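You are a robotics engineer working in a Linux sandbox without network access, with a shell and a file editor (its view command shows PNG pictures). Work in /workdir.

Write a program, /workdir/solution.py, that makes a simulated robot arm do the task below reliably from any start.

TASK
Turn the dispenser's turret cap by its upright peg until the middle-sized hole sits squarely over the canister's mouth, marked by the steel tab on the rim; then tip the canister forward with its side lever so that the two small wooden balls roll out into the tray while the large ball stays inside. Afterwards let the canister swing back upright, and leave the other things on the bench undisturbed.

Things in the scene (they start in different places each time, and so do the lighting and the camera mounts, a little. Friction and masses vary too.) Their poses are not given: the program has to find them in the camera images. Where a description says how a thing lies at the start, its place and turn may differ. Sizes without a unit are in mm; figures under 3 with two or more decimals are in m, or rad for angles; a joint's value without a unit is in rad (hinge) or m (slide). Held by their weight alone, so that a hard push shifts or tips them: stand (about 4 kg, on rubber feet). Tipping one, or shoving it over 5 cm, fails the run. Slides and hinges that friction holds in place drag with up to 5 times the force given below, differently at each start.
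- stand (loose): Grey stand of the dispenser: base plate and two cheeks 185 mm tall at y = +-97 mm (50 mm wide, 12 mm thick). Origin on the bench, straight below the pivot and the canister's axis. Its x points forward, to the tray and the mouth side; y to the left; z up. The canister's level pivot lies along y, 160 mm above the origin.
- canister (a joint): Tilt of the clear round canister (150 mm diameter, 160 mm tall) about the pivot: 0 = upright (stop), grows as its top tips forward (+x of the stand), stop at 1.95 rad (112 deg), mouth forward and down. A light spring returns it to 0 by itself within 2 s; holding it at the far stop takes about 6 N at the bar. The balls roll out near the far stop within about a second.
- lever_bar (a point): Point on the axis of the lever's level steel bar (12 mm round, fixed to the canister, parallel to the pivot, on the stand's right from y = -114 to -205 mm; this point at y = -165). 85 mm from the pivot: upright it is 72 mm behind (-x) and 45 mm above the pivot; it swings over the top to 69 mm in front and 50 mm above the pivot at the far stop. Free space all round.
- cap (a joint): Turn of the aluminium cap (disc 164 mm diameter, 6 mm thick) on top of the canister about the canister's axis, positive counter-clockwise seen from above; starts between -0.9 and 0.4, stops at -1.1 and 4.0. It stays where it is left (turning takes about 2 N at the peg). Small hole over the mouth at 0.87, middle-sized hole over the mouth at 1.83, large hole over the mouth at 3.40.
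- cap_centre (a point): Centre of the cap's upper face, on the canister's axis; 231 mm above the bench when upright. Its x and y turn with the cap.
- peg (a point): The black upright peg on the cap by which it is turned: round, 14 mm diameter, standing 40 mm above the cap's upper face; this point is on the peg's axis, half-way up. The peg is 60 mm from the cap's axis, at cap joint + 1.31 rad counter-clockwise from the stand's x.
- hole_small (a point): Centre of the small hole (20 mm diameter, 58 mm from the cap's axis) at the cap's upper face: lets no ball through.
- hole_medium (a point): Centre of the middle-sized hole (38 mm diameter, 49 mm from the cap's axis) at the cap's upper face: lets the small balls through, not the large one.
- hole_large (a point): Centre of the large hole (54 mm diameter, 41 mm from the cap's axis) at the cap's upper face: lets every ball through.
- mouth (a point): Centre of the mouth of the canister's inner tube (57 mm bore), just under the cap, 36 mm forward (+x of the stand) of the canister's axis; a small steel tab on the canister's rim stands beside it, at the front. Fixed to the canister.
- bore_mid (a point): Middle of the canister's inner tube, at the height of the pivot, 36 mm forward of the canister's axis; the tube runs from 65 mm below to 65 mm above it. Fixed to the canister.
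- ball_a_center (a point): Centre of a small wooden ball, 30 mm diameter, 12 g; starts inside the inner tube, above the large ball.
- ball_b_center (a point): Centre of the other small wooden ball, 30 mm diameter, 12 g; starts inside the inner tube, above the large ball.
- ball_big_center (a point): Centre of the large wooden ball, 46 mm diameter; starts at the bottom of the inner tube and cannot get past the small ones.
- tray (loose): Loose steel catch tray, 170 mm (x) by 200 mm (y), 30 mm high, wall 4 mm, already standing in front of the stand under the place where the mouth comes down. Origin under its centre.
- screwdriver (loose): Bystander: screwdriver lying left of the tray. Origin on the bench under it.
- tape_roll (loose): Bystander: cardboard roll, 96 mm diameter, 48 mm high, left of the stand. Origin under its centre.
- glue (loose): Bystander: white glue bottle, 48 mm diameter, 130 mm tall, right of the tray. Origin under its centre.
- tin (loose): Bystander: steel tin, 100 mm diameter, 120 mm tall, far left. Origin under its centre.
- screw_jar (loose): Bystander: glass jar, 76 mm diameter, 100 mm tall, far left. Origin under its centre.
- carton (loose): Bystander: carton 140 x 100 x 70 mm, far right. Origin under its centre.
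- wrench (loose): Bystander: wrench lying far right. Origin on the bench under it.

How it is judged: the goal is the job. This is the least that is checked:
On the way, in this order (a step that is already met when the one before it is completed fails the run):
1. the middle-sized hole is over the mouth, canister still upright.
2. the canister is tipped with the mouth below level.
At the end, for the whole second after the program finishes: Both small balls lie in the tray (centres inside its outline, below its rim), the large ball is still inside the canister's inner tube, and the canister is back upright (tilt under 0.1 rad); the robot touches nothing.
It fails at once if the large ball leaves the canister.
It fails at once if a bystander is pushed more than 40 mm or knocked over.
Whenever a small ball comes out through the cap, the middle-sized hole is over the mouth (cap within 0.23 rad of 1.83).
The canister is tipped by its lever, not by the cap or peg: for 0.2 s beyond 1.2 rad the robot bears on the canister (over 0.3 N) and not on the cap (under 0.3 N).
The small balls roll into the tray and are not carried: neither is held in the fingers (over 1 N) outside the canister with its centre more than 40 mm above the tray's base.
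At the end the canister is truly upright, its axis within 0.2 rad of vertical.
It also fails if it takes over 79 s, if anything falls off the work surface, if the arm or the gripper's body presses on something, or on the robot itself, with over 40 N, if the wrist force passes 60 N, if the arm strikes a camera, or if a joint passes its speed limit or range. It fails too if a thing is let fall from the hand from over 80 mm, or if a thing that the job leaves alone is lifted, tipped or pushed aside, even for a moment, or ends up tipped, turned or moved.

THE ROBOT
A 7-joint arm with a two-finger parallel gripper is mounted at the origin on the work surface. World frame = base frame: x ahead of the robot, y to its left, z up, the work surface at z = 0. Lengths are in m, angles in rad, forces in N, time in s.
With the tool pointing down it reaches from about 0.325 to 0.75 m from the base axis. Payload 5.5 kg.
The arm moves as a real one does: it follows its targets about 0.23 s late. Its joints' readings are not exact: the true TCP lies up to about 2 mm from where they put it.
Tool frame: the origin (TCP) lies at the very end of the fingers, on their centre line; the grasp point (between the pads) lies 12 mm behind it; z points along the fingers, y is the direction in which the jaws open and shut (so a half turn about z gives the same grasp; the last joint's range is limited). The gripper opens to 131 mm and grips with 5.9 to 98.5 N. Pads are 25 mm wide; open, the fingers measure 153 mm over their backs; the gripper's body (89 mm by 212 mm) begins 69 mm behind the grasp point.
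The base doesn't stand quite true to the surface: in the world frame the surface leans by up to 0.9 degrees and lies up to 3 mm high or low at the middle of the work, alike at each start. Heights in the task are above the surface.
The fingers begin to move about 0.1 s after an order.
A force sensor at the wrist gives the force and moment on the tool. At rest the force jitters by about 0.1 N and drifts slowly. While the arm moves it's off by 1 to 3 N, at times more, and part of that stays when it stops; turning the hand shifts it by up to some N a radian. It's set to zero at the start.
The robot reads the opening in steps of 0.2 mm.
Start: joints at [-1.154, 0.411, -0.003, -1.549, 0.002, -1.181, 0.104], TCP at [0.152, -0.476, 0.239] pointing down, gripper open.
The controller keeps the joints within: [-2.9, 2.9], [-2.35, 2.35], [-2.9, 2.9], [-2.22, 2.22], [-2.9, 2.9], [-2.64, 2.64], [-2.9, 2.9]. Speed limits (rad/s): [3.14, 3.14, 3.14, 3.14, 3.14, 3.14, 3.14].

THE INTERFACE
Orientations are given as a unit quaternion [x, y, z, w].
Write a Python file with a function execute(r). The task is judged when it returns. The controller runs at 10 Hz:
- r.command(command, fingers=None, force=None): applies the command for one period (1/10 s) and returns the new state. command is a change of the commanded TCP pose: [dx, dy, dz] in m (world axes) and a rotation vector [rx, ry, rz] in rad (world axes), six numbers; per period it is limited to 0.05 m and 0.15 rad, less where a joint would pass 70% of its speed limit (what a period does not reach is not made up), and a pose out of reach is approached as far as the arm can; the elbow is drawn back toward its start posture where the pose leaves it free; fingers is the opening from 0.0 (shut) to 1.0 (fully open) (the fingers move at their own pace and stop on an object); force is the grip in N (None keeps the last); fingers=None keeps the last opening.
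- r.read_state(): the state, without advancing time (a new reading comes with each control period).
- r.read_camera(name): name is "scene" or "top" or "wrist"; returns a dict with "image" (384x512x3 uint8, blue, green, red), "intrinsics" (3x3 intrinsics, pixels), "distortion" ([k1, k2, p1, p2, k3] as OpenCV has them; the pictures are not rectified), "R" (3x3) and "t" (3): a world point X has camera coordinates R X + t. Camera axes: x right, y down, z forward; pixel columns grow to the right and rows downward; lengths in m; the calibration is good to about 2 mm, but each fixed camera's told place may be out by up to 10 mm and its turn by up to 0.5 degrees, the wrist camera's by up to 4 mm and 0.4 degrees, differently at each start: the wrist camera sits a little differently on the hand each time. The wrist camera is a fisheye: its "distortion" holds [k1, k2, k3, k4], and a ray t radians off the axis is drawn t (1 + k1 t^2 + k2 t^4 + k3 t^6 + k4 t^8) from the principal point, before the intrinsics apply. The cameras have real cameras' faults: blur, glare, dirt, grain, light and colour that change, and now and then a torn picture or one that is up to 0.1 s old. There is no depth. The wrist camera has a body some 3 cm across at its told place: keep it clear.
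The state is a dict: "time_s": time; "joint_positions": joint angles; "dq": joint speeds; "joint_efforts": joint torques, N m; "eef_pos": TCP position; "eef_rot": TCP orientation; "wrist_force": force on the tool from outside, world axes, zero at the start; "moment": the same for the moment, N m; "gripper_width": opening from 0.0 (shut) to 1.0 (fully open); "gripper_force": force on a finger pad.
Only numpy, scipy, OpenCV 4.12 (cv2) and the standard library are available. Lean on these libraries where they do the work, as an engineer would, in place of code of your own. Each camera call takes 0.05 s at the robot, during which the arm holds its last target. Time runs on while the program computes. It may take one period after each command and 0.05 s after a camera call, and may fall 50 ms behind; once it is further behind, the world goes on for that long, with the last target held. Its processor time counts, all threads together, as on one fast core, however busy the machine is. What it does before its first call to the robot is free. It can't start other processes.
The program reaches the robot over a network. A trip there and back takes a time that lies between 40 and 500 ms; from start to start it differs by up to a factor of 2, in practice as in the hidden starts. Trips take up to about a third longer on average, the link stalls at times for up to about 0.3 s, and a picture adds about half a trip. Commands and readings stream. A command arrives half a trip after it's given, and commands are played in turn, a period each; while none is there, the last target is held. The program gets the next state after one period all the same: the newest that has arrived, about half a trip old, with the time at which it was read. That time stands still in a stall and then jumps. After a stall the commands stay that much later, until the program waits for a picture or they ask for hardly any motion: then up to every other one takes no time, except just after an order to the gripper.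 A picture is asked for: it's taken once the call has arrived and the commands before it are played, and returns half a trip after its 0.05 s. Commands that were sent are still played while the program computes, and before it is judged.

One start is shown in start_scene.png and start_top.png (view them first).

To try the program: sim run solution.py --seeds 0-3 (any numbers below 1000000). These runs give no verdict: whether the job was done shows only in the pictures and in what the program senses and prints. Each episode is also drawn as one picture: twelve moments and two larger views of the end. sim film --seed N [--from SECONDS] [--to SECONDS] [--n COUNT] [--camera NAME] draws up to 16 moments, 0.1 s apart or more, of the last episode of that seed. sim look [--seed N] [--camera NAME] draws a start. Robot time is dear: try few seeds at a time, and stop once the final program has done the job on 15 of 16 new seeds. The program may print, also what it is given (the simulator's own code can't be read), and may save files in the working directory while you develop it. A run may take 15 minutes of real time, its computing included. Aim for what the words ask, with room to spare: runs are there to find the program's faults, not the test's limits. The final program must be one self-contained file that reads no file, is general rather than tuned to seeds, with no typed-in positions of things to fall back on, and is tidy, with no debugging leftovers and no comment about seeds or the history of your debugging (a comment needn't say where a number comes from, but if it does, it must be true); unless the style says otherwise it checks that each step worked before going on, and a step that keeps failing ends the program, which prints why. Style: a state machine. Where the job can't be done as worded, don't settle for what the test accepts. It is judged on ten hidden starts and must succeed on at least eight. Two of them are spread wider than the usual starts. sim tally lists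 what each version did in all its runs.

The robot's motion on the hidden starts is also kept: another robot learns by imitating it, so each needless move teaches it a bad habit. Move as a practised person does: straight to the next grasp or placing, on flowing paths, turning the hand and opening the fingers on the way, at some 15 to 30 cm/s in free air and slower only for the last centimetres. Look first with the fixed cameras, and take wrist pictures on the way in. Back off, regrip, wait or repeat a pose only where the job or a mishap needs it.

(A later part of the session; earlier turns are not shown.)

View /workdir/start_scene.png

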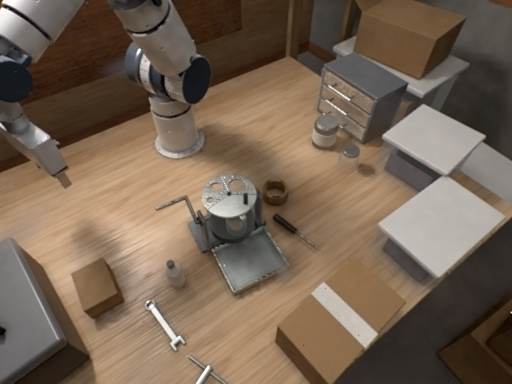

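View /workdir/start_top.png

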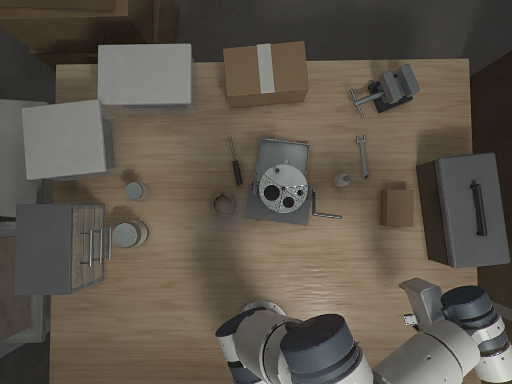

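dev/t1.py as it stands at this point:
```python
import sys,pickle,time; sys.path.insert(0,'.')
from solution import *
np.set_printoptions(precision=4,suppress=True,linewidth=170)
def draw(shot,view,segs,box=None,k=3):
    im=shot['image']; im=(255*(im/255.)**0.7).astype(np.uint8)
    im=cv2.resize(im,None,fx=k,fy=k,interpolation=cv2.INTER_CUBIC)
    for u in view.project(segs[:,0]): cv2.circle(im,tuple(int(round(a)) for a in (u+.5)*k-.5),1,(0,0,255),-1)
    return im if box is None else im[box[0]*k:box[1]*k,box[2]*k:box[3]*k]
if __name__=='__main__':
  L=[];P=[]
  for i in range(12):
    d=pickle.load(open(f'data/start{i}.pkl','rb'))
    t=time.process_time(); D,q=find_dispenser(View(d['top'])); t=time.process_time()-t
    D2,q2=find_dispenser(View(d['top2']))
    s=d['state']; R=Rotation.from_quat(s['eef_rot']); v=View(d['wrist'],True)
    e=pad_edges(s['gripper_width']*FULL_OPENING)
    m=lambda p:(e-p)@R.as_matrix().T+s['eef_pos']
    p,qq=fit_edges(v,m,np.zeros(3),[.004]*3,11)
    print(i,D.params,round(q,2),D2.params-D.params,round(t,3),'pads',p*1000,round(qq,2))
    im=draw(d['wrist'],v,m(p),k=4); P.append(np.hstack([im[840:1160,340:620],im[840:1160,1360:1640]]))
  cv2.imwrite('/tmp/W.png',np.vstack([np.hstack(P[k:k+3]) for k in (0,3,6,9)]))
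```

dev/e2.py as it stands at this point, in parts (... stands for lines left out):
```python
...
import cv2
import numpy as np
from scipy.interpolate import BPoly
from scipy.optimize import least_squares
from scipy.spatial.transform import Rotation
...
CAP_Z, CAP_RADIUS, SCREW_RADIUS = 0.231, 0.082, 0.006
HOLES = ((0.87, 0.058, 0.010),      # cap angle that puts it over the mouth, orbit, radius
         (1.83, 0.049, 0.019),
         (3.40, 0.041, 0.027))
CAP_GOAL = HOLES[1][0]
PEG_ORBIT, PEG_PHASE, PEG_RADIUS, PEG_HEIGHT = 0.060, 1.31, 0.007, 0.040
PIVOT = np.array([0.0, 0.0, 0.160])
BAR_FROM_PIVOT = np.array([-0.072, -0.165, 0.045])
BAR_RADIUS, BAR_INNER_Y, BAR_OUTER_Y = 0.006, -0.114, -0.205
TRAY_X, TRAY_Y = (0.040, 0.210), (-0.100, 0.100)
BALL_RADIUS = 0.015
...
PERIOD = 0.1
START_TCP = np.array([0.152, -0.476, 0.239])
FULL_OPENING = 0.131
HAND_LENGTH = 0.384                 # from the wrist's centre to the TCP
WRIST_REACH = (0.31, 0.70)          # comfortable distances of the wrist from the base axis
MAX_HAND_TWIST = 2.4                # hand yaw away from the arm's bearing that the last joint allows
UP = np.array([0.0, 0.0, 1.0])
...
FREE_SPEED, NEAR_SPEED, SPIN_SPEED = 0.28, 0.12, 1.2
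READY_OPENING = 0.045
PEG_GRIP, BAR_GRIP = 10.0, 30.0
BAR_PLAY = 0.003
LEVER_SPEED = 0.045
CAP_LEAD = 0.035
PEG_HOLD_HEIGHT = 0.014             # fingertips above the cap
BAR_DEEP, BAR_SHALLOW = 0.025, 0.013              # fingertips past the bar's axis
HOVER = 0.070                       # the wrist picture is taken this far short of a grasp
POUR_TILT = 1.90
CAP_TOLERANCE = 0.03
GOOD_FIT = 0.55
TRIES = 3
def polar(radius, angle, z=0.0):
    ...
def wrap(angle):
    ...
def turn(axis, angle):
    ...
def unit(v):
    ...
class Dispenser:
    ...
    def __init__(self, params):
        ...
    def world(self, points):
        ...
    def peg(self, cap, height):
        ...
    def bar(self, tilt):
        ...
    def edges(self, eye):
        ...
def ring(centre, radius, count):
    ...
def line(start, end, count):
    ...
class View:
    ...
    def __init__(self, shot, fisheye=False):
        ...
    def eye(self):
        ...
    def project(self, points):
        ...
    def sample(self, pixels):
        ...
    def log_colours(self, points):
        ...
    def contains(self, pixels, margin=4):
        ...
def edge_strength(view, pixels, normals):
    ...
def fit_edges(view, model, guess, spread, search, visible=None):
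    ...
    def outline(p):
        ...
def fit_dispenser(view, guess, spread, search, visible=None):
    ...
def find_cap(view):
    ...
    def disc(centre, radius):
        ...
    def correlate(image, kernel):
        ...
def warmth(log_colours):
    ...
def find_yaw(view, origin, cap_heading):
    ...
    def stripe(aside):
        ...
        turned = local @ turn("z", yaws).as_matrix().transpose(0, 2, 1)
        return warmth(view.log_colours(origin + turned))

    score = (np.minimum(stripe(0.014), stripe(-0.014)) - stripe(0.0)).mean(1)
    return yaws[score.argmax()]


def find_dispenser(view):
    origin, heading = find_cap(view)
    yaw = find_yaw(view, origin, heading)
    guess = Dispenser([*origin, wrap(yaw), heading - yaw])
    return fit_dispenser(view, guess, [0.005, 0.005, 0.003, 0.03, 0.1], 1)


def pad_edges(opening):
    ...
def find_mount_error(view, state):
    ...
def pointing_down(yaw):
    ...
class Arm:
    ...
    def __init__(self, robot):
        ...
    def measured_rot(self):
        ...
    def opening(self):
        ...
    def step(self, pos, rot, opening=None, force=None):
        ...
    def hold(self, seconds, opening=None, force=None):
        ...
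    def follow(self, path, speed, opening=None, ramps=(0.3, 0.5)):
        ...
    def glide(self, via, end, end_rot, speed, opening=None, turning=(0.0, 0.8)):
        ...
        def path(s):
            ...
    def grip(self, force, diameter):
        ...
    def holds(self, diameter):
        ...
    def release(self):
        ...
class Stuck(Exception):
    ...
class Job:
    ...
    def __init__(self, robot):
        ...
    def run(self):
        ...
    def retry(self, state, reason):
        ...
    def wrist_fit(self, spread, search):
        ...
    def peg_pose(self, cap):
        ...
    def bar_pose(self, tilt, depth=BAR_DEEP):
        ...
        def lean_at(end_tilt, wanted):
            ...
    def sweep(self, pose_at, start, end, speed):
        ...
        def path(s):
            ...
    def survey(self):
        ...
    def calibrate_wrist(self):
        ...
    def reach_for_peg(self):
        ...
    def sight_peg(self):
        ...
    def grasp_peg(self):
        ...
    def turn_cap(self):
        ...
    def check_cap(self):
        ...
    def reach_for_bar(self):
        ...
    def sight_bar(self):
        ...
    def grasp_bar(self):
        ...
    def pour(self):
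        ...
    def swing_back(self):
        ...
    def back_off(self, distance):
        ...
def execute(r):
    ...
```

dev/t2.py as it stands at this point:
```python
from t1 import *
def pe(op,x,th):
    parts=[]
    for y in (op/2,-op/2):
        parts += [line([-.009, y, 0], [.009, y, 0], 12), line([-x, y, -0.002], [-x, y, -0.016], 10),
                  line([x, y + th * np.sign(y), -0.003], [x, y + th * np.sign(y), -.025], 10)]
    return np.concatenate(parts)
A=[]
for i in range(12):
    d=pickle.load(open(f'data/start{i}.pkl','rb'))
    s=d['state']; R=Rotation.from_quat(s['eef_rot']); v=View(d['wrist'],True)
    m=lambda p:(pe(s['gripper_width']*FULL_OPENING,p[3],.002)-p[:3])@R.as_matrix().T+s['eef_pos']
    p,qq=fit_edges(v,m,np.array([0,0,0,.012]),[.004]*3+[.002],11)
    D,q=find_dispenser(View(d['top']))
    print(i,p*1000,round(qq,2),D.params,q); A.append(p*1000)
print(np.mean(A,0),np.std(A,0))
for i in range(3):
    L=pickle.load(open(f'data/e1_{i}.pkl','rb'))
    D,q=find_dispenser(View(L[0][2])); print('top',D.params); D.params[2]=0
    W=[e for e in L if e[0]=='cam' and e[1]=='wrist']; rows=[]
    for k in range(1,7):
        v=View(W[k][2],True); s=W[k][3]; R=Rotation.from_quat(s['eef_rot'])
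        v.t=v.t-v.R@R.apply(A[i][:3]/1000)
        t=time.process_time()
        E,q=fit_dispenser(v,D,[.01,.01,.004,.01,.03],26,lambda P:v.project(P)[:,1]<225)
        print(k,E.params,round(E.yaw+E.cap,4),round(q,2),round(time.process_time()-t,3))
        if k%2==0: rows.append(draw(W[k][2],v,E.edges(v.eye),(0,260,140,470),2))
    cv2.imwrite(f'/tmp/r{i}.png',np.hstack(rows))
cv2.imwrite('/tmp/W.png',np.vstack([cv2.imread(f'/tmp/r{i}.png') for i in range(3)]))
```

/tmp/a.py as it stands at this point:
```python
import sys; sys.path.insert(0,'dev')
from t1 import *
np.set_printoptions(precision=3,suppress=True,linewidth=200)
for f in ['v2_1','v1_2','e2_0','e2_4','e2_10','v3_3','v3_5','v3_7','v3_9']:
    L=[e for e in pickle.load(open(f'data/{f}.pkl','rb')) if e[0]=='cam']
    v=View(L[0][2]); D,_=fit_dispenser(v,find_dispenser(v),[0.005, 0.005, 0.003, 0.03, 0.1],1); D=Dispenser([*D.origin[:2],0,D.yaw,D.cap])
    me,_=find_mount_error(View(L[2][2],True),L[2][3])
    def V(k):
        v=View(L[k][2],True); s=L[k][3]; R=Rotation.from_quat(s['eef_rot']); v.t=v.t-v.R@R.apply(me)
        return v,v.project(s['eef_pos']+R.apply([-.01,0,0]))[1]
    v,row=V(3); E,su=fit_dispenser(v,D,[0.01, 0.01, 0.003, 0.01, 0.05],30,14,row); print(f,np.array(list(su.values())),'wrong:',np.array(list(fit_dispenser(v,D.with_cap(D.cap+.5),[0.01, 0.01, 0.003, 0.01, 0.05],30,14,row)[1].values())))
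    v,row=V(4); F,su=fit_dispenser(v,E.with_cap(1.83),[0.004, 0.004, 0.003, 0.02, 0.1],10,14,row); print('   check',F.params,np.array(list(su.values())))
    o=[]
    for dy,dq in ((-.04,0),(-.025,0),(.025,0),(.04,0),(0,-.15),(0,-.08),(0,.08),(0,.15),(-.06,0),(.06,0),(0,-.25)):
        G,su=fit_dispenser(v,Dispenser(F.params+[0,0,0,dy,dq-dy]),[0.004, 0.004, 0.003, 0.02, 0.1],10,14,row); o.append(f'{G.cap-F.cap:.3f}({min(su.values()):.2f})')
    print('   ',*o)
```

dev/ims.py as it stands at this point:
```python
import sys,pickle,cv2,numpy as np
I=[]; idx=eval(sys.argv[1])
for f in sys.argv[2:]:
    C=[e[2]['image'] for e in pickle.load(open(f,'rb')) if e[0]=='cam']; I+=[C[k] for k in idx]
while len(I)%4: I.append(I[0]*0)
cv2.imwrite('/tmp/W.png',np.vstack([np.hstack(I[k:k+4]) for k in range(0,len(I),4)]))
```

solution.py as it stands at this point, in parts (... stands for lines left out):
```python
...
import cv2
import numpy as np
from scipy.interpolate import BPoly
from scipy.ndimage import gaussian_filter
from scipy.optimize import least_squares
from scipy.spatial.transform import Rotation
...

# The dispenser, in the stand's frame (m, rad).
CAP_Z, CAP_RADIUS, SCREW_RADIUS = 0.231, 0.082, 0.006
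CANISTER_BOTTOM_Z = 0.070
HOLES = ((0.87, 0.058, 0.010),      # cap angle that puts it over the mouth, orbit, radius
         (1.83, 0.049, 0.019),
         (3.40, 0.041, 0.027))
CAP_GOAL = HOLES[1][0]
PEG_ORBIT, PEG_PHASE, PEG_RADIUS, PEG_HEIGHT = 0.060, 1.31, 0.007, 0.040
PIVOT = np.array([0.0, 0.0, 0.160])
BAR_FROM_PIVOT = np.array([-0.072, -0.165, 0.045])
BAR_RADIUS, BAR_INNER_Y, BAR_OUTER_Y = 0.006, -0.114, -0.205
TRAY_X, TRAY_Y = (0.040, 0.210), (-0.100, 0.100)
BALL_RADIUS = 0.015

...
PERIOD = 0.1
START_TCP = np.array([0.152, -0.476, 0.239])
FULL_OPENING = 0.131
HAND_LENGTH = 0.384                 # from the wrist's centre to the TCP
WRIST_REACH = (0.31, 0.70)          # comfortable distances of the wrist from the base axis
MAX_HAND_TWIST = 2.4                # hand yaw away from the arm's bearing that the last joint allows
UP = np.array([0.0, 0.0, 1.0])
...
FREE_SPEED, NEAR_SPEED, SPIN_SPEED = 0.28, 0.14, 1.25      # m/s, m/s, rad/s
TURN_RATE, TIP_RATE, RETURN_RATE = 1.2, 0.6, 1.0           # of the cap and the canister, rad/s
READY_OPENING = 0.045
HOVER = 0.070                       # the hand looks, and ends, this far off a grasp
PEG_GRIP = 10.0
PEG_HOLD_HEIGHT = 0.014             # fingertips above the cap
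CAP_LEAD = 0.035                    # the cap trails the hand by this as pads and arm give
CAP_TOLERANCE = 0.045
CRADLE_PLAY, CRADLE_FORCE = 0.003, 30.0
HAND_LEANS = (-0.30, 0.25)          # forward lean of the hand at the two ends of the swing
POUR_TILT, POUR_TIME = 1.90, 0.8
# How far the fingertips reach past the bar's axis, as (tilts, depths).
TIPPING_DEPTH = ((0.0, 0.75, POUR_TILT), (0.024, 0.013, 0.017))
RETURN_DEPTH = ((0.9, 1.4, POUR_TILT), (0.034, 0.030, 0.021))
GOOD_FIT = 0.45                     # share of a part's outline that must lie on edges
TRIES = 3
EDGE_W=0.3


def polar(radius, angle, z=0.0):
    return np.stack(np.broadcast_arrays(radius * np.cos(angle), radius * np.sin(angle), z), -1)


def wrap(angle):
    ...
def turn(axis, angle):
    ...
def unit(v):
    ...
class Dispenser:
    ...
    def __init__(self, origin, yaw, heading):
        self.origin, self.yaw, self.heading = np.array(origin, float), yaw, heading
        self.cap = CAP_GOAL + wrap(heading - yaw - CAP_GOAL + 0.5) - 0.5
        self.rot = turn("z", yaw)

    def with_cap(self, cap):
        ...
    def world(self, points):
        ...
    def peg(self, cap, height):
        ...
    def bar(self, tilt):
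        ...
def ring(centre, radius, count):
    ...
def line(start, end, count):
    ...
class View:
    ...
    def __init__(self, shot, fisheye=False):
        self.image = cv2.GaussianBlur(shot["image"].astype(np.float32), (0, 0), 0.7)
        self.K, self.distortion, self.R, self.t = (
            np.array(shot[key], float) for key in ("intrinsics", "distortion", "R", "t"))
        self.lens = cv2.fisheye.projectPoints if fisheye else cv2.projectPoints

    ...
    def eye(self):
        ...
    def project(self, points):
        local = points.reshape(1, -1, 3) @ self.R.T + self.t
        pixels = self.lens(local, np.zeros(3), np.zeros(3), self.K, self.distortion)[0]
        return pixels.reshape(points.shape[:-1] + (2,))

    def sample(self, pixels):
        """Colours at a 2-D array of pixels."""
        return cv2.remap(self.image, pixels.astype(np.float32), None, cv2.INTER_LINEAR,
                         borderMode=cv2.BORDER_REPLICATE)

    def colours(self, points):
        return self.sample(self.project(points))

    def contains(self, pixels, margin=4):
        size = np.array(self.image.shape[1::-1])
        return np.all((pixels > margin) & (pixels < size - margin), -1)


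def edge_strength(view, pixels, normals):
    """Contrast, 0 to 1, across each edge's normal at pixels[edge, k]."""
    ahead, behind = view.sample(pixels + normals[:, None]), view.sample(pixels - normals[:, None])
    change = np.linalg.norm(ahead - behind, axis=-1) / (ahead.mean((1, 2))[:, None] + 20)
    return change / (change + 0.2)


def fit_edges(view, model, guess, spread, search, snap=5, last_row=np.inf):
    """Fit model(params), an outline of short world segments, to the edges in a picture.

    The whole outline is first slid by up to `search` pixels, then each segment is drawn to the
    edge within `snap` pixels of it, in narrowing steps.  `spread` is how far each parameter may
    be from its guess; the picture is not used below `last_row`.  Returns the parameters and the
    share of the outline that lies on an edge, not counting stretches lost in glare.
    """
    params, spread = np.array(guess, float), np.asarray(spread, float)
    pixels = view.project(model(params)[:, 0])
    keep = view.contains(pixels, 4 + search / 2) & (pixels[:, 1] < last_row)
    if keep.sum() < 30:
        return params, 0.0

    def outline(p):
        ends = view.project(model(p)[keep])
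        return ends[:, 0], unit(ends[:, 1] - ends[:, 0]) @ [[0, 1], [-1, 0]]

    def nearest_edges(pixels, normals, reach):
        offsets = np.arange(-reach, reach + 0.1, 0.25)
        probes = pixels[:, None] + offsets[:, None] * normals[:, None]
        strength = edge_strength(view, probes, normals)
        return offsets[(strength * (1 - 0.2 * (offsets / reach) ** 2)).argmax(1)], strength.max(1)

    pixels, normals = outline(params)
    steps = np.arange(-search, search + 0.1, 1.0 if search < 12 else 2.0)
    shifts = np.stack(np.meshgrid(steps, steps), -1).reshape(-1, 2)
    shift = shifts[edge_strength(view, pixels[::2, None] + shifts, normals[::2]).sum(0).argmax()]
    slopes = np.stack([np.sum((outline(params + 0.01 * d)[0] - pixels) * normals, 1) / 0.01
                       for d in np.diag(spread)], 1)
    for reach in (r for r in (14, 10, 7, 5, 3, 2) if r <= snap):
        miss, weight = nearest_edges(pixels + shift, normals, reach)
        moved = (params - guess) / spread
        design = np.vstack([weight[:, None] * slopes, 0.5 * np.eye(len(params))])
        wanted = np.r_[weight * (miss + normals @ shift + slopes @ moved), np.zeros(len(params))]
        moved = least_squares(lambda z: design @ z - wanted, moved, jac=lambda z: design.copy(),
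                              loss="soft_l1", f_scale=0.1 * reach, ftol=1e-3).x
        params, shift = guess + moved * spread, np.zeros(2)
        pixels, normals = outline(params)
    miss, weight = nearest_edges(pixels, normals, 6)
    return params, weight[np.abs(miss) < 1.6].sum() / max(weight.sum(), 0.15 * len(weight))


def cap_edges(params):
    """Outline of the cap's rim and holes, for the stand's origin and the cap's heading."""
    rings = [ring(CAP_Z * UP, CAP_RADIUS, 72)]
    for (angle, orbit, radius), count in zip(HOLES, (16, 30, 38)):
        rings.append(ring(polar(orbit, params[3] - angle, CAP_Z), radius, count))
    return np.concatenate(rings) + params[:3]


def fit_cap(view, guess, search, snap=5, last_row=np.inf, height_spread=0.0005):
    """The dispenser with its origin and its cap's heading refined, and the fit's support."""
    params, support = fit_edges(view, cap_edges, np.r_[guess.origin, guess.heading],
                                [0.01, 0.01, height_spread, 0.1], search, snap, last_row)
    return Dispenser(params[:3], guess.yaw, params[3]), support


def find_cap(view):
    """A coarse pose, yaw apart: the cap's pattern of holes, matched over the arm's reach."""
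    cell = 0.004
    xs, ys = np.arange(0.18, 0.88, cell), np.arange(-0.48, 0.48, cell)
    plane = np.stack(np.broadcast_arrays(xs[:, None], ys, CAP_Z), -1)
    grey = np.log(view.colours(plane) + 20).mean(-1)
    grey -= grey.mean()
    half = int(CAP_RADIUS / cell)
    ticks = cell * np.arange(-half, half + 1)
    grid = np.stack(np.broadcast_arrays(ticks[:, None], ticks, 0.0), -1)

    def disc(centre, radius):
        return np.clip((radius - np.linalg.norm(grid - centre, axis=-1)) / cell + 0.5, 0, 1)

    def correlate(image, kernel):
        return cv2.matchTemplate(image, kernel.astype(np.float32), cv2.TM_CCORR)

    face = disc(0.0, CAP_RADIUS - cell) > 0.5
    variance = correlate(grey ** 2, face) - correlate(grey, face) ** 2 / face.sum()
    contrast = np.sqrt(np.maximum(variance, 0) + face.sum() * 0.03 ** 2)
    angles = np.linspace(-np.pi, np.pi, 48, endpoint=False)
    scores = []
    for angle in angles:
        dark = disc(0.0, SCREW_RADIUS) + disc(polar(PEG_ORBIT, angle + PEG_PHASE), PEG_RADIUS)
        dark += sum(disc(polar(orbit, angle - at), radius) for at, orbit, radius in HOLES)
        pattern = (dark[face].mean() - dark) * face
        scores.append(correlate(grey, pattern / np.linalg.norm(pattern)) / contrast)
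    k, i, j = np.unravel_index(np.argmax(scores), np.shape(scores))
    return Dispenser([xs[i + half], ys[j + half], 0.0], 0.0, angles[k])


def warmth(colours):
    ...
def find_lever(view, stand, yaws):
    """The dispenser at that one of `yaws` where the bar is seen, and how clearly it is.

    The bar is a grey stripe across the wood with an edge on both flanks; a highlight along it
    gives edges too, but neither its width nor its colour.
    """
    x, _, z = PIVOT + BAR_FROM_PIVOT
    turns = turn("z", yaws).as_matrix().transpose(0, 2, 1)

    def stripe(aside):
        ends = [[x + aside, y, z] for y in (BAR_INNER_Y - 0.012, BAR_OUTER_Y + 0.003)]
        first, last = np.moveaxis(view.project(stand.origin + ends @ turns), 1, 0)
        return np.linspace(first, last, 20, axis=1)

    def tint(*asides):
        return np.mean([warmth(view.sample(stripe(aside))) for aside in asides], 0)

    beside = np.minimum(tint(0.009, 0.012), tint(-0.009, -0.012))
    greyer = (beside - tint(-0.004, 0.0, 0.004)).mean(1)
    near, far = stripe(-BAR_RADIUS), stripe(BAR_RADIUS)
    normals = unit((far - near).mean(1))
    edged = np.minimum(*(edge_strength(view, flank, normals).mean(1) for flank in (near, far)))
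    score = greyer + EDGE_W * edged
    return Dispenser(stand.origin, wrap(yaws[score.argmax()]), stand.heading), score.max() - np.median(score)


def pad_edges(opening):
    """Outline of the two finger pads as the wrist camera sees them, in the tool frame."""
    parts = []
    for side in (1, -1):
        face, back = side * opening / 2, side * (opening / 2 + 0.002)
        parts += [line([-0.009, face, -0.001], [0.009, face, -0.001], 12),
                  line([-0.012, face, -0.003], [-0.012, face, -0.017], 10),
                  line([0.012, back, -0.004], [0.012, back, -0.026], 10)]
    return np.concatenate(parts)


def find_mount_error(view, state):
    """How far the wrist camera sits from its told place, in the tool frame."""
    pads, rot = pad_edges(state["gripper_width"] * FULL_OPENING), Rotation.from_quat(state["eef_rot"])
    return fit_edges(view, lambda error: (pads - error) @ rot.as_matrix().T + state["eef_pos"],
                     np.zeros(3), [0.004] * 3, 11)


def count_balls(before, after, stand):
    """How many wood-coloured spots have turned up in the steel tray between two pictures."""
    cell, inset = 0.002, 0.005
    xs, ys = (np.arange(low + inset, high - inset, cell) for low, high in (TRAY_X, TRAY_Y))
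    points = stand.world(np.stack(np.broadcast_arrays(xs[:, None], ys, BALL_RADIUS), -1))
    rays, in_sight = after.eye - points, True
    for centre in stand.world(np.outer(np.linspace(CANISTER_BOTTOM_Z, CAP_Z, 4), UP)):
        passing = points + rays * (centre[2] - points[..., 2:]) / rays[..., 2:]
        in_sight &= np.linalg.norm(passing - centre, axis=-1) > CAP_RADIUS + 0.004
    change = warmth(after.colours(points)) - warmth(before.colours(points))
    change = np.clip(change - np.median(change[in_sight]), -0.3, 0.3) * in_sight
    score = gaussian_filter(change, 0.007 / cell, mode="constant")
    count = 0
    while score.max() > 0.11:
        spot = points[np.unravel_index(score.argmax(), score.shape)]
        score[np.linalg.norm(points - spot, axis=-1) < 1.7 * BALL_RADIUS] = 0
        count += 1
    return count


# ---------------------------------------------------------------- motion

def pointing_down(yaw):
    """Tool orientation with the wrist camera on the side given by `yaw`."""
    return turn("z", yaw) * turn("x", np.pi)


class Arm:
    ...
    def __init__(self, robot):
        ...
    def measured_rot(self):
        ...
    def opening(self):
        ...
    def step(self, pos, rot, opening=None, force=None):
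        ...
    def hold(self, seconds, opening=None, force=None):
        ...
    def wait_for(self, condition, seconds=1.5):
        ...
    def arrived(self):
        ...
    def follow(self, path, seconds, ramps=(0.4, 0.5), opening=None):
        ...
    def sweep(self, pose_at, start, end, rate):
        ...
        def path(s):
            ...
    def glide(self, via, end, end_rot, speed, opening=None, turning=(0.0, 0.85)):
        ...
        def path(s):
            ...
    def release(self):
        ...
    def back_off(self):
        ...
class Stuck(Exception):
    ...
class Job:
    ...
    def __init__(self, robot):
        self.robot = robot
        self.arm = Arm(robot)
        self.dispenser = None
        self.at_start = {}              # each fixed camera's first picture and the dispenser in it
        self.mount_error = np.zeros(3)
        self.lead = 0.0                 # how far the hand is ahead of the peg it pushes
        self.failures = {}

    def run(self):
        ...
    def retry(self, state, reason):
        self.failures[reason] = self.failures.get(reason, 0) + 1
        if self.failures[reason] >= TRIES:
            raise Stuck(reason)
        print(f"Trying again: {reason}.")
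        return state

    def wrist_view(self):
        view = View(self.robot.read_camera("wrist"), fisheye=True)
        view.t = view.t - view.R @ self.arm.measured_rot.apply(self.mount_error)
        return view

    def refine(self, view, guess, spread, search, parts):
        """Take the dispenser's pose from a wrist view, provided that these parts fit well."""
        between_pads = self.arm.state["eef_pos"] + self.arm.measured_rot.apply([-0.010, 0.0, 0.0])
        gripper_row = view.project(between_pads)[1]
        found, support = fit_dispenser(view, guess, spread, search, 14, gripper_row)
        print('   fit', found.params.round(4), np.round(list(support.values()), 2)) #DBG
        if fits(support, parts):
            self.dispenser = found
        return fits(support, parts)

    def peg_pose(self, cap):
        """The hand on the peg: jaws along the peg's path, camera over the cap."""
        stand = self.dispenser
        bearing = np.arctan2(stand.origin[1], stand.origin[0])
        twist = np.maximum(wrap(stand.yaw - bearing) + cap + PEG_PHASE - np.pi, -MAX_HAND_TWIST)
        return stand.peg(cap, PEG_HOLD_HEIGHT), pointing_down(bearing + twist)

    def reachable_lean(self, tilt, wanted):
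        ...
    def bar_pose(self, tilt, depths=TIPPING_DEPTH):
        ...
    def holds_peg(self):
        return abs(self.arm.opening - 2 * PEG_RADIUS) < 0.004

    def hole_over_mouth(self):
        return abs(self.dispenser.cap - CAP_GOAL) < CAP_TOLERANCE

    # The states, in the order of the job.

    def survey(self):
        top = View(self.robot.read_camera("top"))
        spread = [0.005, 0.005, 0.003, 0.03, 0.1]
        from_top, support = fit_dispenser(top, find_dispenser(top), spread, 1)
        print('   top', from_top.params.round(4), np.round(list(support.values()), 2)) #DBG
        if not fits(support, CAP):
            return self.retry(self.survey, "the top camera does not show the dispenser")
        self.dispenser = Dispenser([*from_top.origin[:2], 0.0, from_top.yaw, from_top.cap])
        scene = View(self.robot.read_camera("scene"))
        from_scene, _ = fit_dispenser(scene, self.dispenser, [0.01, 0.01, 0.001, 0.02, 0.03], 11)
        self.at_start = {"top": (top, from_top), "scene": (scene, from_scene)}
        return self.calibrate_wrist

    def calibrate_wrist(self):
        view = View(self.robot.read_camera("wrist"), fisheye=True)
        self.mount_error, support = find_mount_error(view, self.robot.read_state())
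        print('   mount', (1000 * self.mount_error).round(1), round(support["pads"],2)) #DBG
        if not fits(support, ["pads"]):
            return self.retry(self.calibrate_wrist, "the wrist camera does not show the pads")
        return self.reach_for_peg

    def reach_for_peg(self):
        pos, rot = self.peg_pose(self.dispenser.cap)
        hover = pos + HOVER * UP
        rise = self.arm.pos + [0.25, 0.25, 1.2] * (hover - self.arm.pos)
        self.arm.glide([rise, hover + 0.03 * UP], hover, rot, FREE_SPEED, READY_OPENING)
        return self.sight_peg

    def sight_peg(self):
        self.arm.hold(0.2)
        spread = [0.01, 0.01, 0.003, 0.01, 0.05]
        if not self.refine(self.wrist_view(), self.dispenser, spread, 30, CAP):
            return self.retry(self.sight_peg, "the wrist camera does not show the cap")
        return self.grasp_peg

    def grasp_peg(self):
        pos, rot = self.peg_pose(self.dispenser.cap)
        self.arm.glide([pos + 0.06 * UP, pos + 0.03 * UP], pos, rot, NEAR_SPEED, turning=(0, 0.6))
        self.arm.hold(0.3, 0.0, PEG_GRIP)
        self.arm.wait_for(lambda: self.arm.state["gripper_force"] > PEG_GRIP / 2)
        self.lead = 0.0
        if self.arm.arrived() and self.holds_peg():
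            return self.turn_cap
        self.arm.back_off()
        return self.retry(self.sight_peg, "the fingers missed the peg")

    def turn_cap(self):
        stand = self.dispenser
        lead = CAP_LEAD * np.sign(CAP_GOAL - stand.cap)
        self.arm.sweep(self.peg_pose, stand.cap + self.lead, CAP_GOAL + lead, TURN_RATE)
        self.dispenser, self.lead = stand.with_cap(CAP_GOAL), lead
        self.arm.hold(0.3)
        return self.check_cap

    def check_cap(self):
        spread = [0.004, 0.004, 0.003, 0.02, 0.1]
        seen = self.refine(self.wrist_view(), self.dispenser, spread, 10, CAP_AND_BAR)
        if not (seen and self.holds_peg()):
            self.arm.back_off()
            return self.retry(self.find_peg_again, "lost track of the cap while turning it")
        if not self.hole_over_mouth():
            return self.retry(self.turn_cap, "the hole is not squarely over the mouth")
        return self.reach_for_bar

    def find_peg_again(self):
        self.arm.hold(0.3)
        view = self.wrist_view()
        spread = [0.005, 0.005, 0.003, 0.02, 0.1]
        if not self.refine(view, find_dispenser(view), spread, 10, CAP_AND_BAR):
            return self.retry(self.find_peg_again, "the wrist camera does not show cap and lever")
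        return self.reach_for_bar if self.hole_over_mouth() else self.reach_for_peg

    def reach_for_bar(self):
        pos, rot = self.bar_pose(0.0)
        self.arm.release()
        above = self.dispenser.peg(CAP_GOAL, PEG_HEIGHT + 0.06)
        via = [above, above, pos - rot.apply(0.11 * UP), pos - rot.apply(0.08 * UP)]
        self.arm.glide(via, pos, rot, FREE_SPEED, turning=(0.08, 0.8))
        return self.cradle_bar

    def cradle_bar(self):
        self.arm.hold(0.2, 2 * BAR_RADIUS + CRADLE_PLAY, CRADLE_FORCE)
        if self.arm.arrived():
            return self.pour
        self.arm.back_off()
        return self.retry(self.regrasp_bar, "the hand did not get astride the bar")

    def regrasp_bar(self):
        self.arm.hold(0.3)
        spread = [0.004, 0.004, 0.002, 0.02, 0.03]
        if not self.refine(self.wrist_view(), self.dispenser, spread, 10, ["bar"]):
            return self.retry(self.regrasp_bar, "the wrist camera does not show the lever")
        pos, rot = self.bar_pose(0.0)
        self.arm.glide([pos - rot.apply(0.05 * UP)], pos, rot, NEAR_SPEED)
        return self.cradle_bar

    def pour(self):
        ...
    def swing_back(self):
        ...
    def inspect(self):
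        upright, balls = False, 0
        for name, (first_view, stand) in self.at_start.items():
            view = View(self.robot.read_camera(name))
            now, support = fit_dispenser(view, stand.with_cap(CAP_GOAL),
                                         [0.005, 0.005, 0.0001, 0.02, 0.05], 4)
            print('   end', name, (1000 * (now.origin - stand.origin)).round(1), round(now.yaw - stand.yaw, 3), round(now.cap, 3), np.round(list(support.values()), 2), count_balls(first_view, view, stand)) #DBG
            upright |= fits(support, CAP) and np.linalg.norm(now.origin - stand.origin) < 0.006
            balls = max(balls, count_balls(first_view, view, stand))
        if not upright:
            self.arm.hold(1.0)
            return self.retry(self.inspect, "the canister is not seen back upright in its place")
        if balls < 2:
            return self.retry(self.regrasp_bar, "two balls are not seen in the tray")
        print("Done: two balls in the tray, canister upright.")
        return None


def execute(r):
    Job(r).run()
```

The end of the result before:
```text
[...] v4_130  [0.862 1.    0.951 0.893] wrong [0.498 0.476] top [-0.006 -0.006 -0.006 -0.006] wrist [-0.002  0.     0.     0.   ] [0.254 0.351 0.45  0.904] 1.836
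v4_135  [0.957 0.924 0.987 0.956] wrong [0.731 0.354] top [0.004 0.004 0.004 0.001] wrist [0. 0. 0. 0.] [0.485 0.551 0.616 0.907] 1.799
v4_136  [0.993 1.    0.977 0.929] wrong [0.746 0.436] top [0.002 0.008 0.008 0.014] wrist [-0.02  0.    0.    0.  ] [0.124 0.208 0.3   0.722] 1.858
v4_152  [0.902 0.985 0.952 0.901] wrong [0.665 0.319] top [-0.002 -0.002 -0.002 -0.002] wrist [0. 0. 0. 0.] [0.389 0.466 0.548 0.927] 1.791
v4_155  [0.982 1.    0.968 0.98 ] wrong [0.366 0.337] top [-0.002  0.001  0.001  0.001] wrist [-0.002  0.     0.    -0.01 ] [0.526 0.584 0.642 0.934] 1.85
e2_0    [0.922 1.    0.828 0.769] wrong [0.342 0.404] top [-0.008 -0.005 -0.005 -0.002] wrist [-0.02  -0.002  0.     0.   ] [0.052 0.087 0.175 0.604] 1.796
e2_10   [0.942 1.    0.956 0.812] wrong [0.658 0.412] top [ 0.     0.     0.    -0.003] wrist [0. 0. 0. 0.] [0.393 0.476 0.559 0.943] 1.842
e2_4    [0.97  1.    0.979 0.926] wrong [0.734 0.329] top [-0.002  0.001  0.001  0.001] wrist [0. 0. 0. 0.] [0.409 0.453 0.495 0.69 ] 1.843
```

```bash
cd /workdir; python3 - <<'E'
s=open('solution.py').read()
def rep(a,b):
    global s
    assert a in s,a
    s=s.replace(a,b)
def between(a,b,new):
    global s
    i=s.index(a); j=s.index(b,i); s=s[:i]+new+s[j:]
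rep('\nEDGE_W=0.3','')
between('    score = greyer + EDGE_W','def pad_edges','''    score = greyer + 0.3 * edged
    found = Dispenser(stand.origin, wrap(yaws[score.argmax()]), stand.heading)
    return found, score.max() - np.median(score)


def find_dispenser(view, snap=5, last_row=np.inf):
    """The dispenser in a picture taken from above, or None."""
    stand, support = fit_cap(view, find_cap(view), snap // 5, snap, last_row)
    stand, clarity = find_lever(view, stand, stand.heading - np.arange(*CAP_RANGE, 0.004))
    print('   find', stand.origin.round(4), round(stand.yaw, 3), round(stand.cap, 3), round(support, 2), round(clarity, 2)) #DBG
    return stand if support > GOOD_FIT and clarity > CLEAR_BAR else None


''')
rep("GOOD_FIT = 0.45                     # share of a part's outline that must lie on edges","GOOD_FIT, CLEAR_BAR = 0.5, 0.1      # least scores of fit_edges and find_lever")
rep("CAP_GOAL = HOLES[1][0]\n","CAP_GOAL, CAP_RANGE = HOLES[1][0], (-1.1, 4.0)\n")
rep("self.cap = CAP_GOAL + wrap(heading - yaw - CAP_GOAL + 0.5) - 0.5","self.cap = np.mean(CAP_RANGE) + wrap(heading - yaw - np.mean(CAP_RANGE))")
between('def fit_cap','def find_cap','''def fit_cap(view, guess, search, snap=5, last_row=np.inf):
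    """The dispenser with its origin and its cap's heading refined, and the fit's support."""
    height_spread = 0.003 if view.fisheye else 0.0001       # only a close view tells the height
    params, support = fit_edges(view, cap_edges, np.r_[guess.origin, guess.heading],
                                [0.01, 0.01, height_spread, 0.1], search, snap, last_row)
    return Dispenser(params[:3], guess.yaw, params[3]), support


''')
rep('''        self.lens = cv2.fisheye.projectPoints if fisheye else cv2.projectPoints
''','''        self.fisheye = fisheye
        self.last_row = len(self.image)         # what lies below is hidden
''')
rep('''        pixels = self.lens(local''','''        lens = cv2.fisheye.projectPoints if self.fisheye else cv2.projectPoints
        pixels = lens(local''')
rep('''    def contains(self, pixels, margin=4):
        size = np.array(self.image.shape[1::-1])
        return np.all((pixels > margin) & (pixels < size - margin), -1)''','''    def shows(self, pixels, margin):
        corner = [self.image.shape[1] - margin, min(len(self.image) - margin, self.last_row)]
        return np.all((pixels > margin) & (pixels < corner), -1)''')
rep('''    pixels = view.project(model(params)[:, 0])
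    keep = view.contains(pixels, 4 + search / 2) & (pixels[:, 1] < last_row)''','''    keep = view.shows(view.project(model(params)[:, 0]), 4 + search / 2)''')
s=s.replace(', last_row=np.inf','').replace(', snap, last_row)',', snap)')
rep('''be from its guess; the picture is not used below `last_row`.  Returns the parameters and the
    share of the outline that lies on an edge, not counting stretches lost in glare.''','''be from its guess.  Returns the parameters and the share of the outline that lies on an edge,
    weighted by contrast so that stretches lost in glare hardly count.''')
rep('def fit_cap(view, guess, search, snap=5):','def fit_cap(view, guess, search):')
rep('''    height_spread = 0.003 if view.fisheye else 0.0001       # only a close view tells the height
''','''    # In the wrist camera the cap is large, and only there does its size tell its height.
    snap, height_spread = (14, 0.003) if view.fisheye else (5, 0.0001)
''')
rep('def find_dispenser(view, snap=5):','def find_dispenser(view):')
rep('find_cap(view), snap // 5, snap)','find_cap(view), 3)')
between('    def wrist_view','    def peg_pose','''    def wrist_view(self):
        view = View(self.robot.read_camera("wrist"), fisheye=True)
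        tcp, rot = self.arm.state["eef_pos"], self.arm.measured_rot
        view.t = view.t - view.R @ rot.apply(self.mount_error)
        view.last_row = view.project(tcp + rot.apply([-0.010, 0.0, 0.0]))[1]
        return view

''')
between('    def survey','    def reach_for_peg','''    def survey(self):
        top = View(self.robot.read_camera("top"))
        self.dispenser = find_dispenser(top)
        if self.dispenser is None:
            return self.retry(self.survey, "the top camera does not show the dispenser")
        scene = View(self.robot.read_camera("scene"))
        self.at_start = [("top", top, self.dispenser),
                         ("scene", scene, fit_cap(scene, self.dispenser, 11)[0])]
        return self.calibrate_wrist

    def calibrate_wrist(self):
        view = View(self.robot.read_camera("wrist"), fisheye=True)
        self.mount_error, support = find_mount_error(view, self.robot.read_state())
        print('   mount', (1000 * self.mount_error).round(1), round(support,2)) #DBG
        if support < GOOD_FIT:
            return self.retry(self.calibrate_wrist, "the wrist camera does not show the pads")
        return self.reach_for_peg

''')
rep('self.at_start = {} ','self.at_start = [] ')
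between('        spread = [0.01, 0.01, 0.003, 0.01, 0.05]','    def grasp_peg','''        found, support = fit_cap(self.wrist_view(), self.dispenser, 30)
        print('   fit', found.origin.round(4), round(found.cap, 3), round(support, 2)) #DBG
        if support < GOOD_FIT:
            return self.retry(self.sight_peg, "the wrist camera does not show the cap")
        self.dispenser = found
        return self.grasp_peg

''')
between('    def check_cap','    def reach_for_bar','''    def check_cap(self):
        view = self.wrist_view()
        found, support = fit_cap(view, self.dispenser, 10)
        if support < GOOD_FIT or not self.holds_peg():
            self.arm.back_off()
            return self.retry(self.look_again, "lost track of the cap while turning it")
        with_lever, clarity = find_lever(view, found, found.yaw + np.arange(-0.1, 0.1, 0.002))
        self.dispenser = with_lever if clarity > CLEAR_BAR else found
        print('   check', found.origin.round(4), round(with_lever.yaw - found.yaw, 3), round(self.dispenser.cap, 3), round(support, 2), round(clarity, 2)) #DBG
        if not self.hole_over_mouth():
            return self.retry(self.turn_cap, "the hole is not squarely over the mouth")
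        return self.reach_for_bar

''')
between('    def regrasp_bar','    def pour','')
s=s.replace('self.regrasp_bar','self.look_again')
between('        for name, (first_view, stand)','        if not upright','''        for name, first_view, stand in self.at_start:
            view = View(self.robot.read_camera(name))
            now, support = fit_cap(view, stand.with_cap(CAP_GOAL), 4)
            print('   end', name, (1000 * (now.origin - stand.origin)).round(1), round(now.cap, 3), round(support, 2), count_balls(first_view, view, stand)) #DBG
            upright |= support > GOOD_FIT and np.linalg.norm(now.origin - stand.origin) < 0.006
            balls = max(balls, count_balls(first_view, view, stand))
''')
rep('''        return None


def execute''','''        return None

    def look_again(self):
        """After a mishap: find cap and lever afresh from above, and go on with what is left."""
        pos, rot = self.peg_pose(CAP_GOAL)
        hover = pos + HOVER * UP
        if np.linalg.norm(hover - self.arm.pos) > 0.01:
            above = np.r_[self.arm.pos[:2], hover[2] + 0.02]
            self.arm.glide([above, above], hover, rot, FREE_SPEED)
        self.arm.hold(0.3)
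        found = find_dispenser(self.wrist_view())
        if found is None:
            return self.retry(self.look_again, "the wrist camera does not show cap and lever")
        self.dispenser = found
        return self.reach_for_bar if self.hole_over_mouth() else self.reach_for_peg


def execute''')
open('solution.py','w').write(s)
E
cat > /tmp/a.py <<'E'
import sys,io,contextlib; sys.path.insert(0,'dev')
from t1 import *
import solution
c=pickle.load(open('data/start0.pkl','rb'))['top']; R=[]
for i in range(100,160):
    c['image']=cv2.imread(f'looks/top{i}.png'); b=io.StringIO()
    with contextlib.redirect_stdout(b): t=time.process_time(); D=find_dispenser(View(c)); t=time.process_time()-t
    R.append([*map(float,b.getvalue().split()[-4:]),t])
R=np.array(R); print(R.min(0),R.max(0),np.sort(R[:,3])[:5])
for i in range(3):
    L=[e for e in pickle.load(open(f'data/e1_{i}.pkl','rb')) if e[0]=='cam']
    find_dispenser(View(L[0][2])); v=View(L[5][2],True); v.last_row=240; find_dispenser(v)
src=open('solution.py').read(); src=src[src.index('def count_balls'):src.index('# ---------------------------------------------------------------- motion')].replace('    count = 0','    return np.hstack([before.colours(points),after.colours(points),np.dstack([score*800]*3).clip(0,255)]).astype(np.uint8)')
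exec(src); I=[]
for f in ['v3_3','v4_155','e2_4']:
    L=[e for e in pickle.load(open(f'data/{f}.pkl','rb')) if e[0]=='cam']; S=[View(e[2]) for e in L if e[1]=='scene']
    D=find_dispenser(View(L[0][2])); A,q=fit_cap(S[0],D,11); I.append(count_balls(S[0],S[-1],A))
cv2.imwrite('/tmp/W.png',cv2.resize(np.vstack(I),None,fx=3,fy=3))
E
python3 /tmp/a.py
```

View /tmp/W.png

```text
[-0.504  -0.888   0.82    0.18    0.1284] [0.729  0.36   0.99   0.41   0.2244] [0.18 0.21 0.22 0.23 0.24]
   find [ 0.5722  0.0484 -0.    ] 0.325 0.364 0.92 0.3
   find [ 0.5669  0.0468 -0.0015] 0.328 0.376 0.9 0.21
   find [ 0.4713  0.0885 -0.    ] 0.154 -0.244 0.98 0.34
   find [ 0.4744  0.0813 -0.0026] 0.153 -0.236 0.98 0.49
   find [ 0.538   0.0027 -0.    ] -0.106 -0.468 0.88 0.27
   find [ 0.5285 -0.0001 -0.0031] -0.116 -0.464 0.96 0.46
   find [ 0.5126  0.0224 -0.    ] -0.157 0.088 0.93 0.25
   find [ 0.4363  0.2255 -0.    ] 0.337 -0.216 0.98 0.28
   find [ 0.5533  0.1211 -0.    ] 0.275 -0.688 0.98 0.32
```

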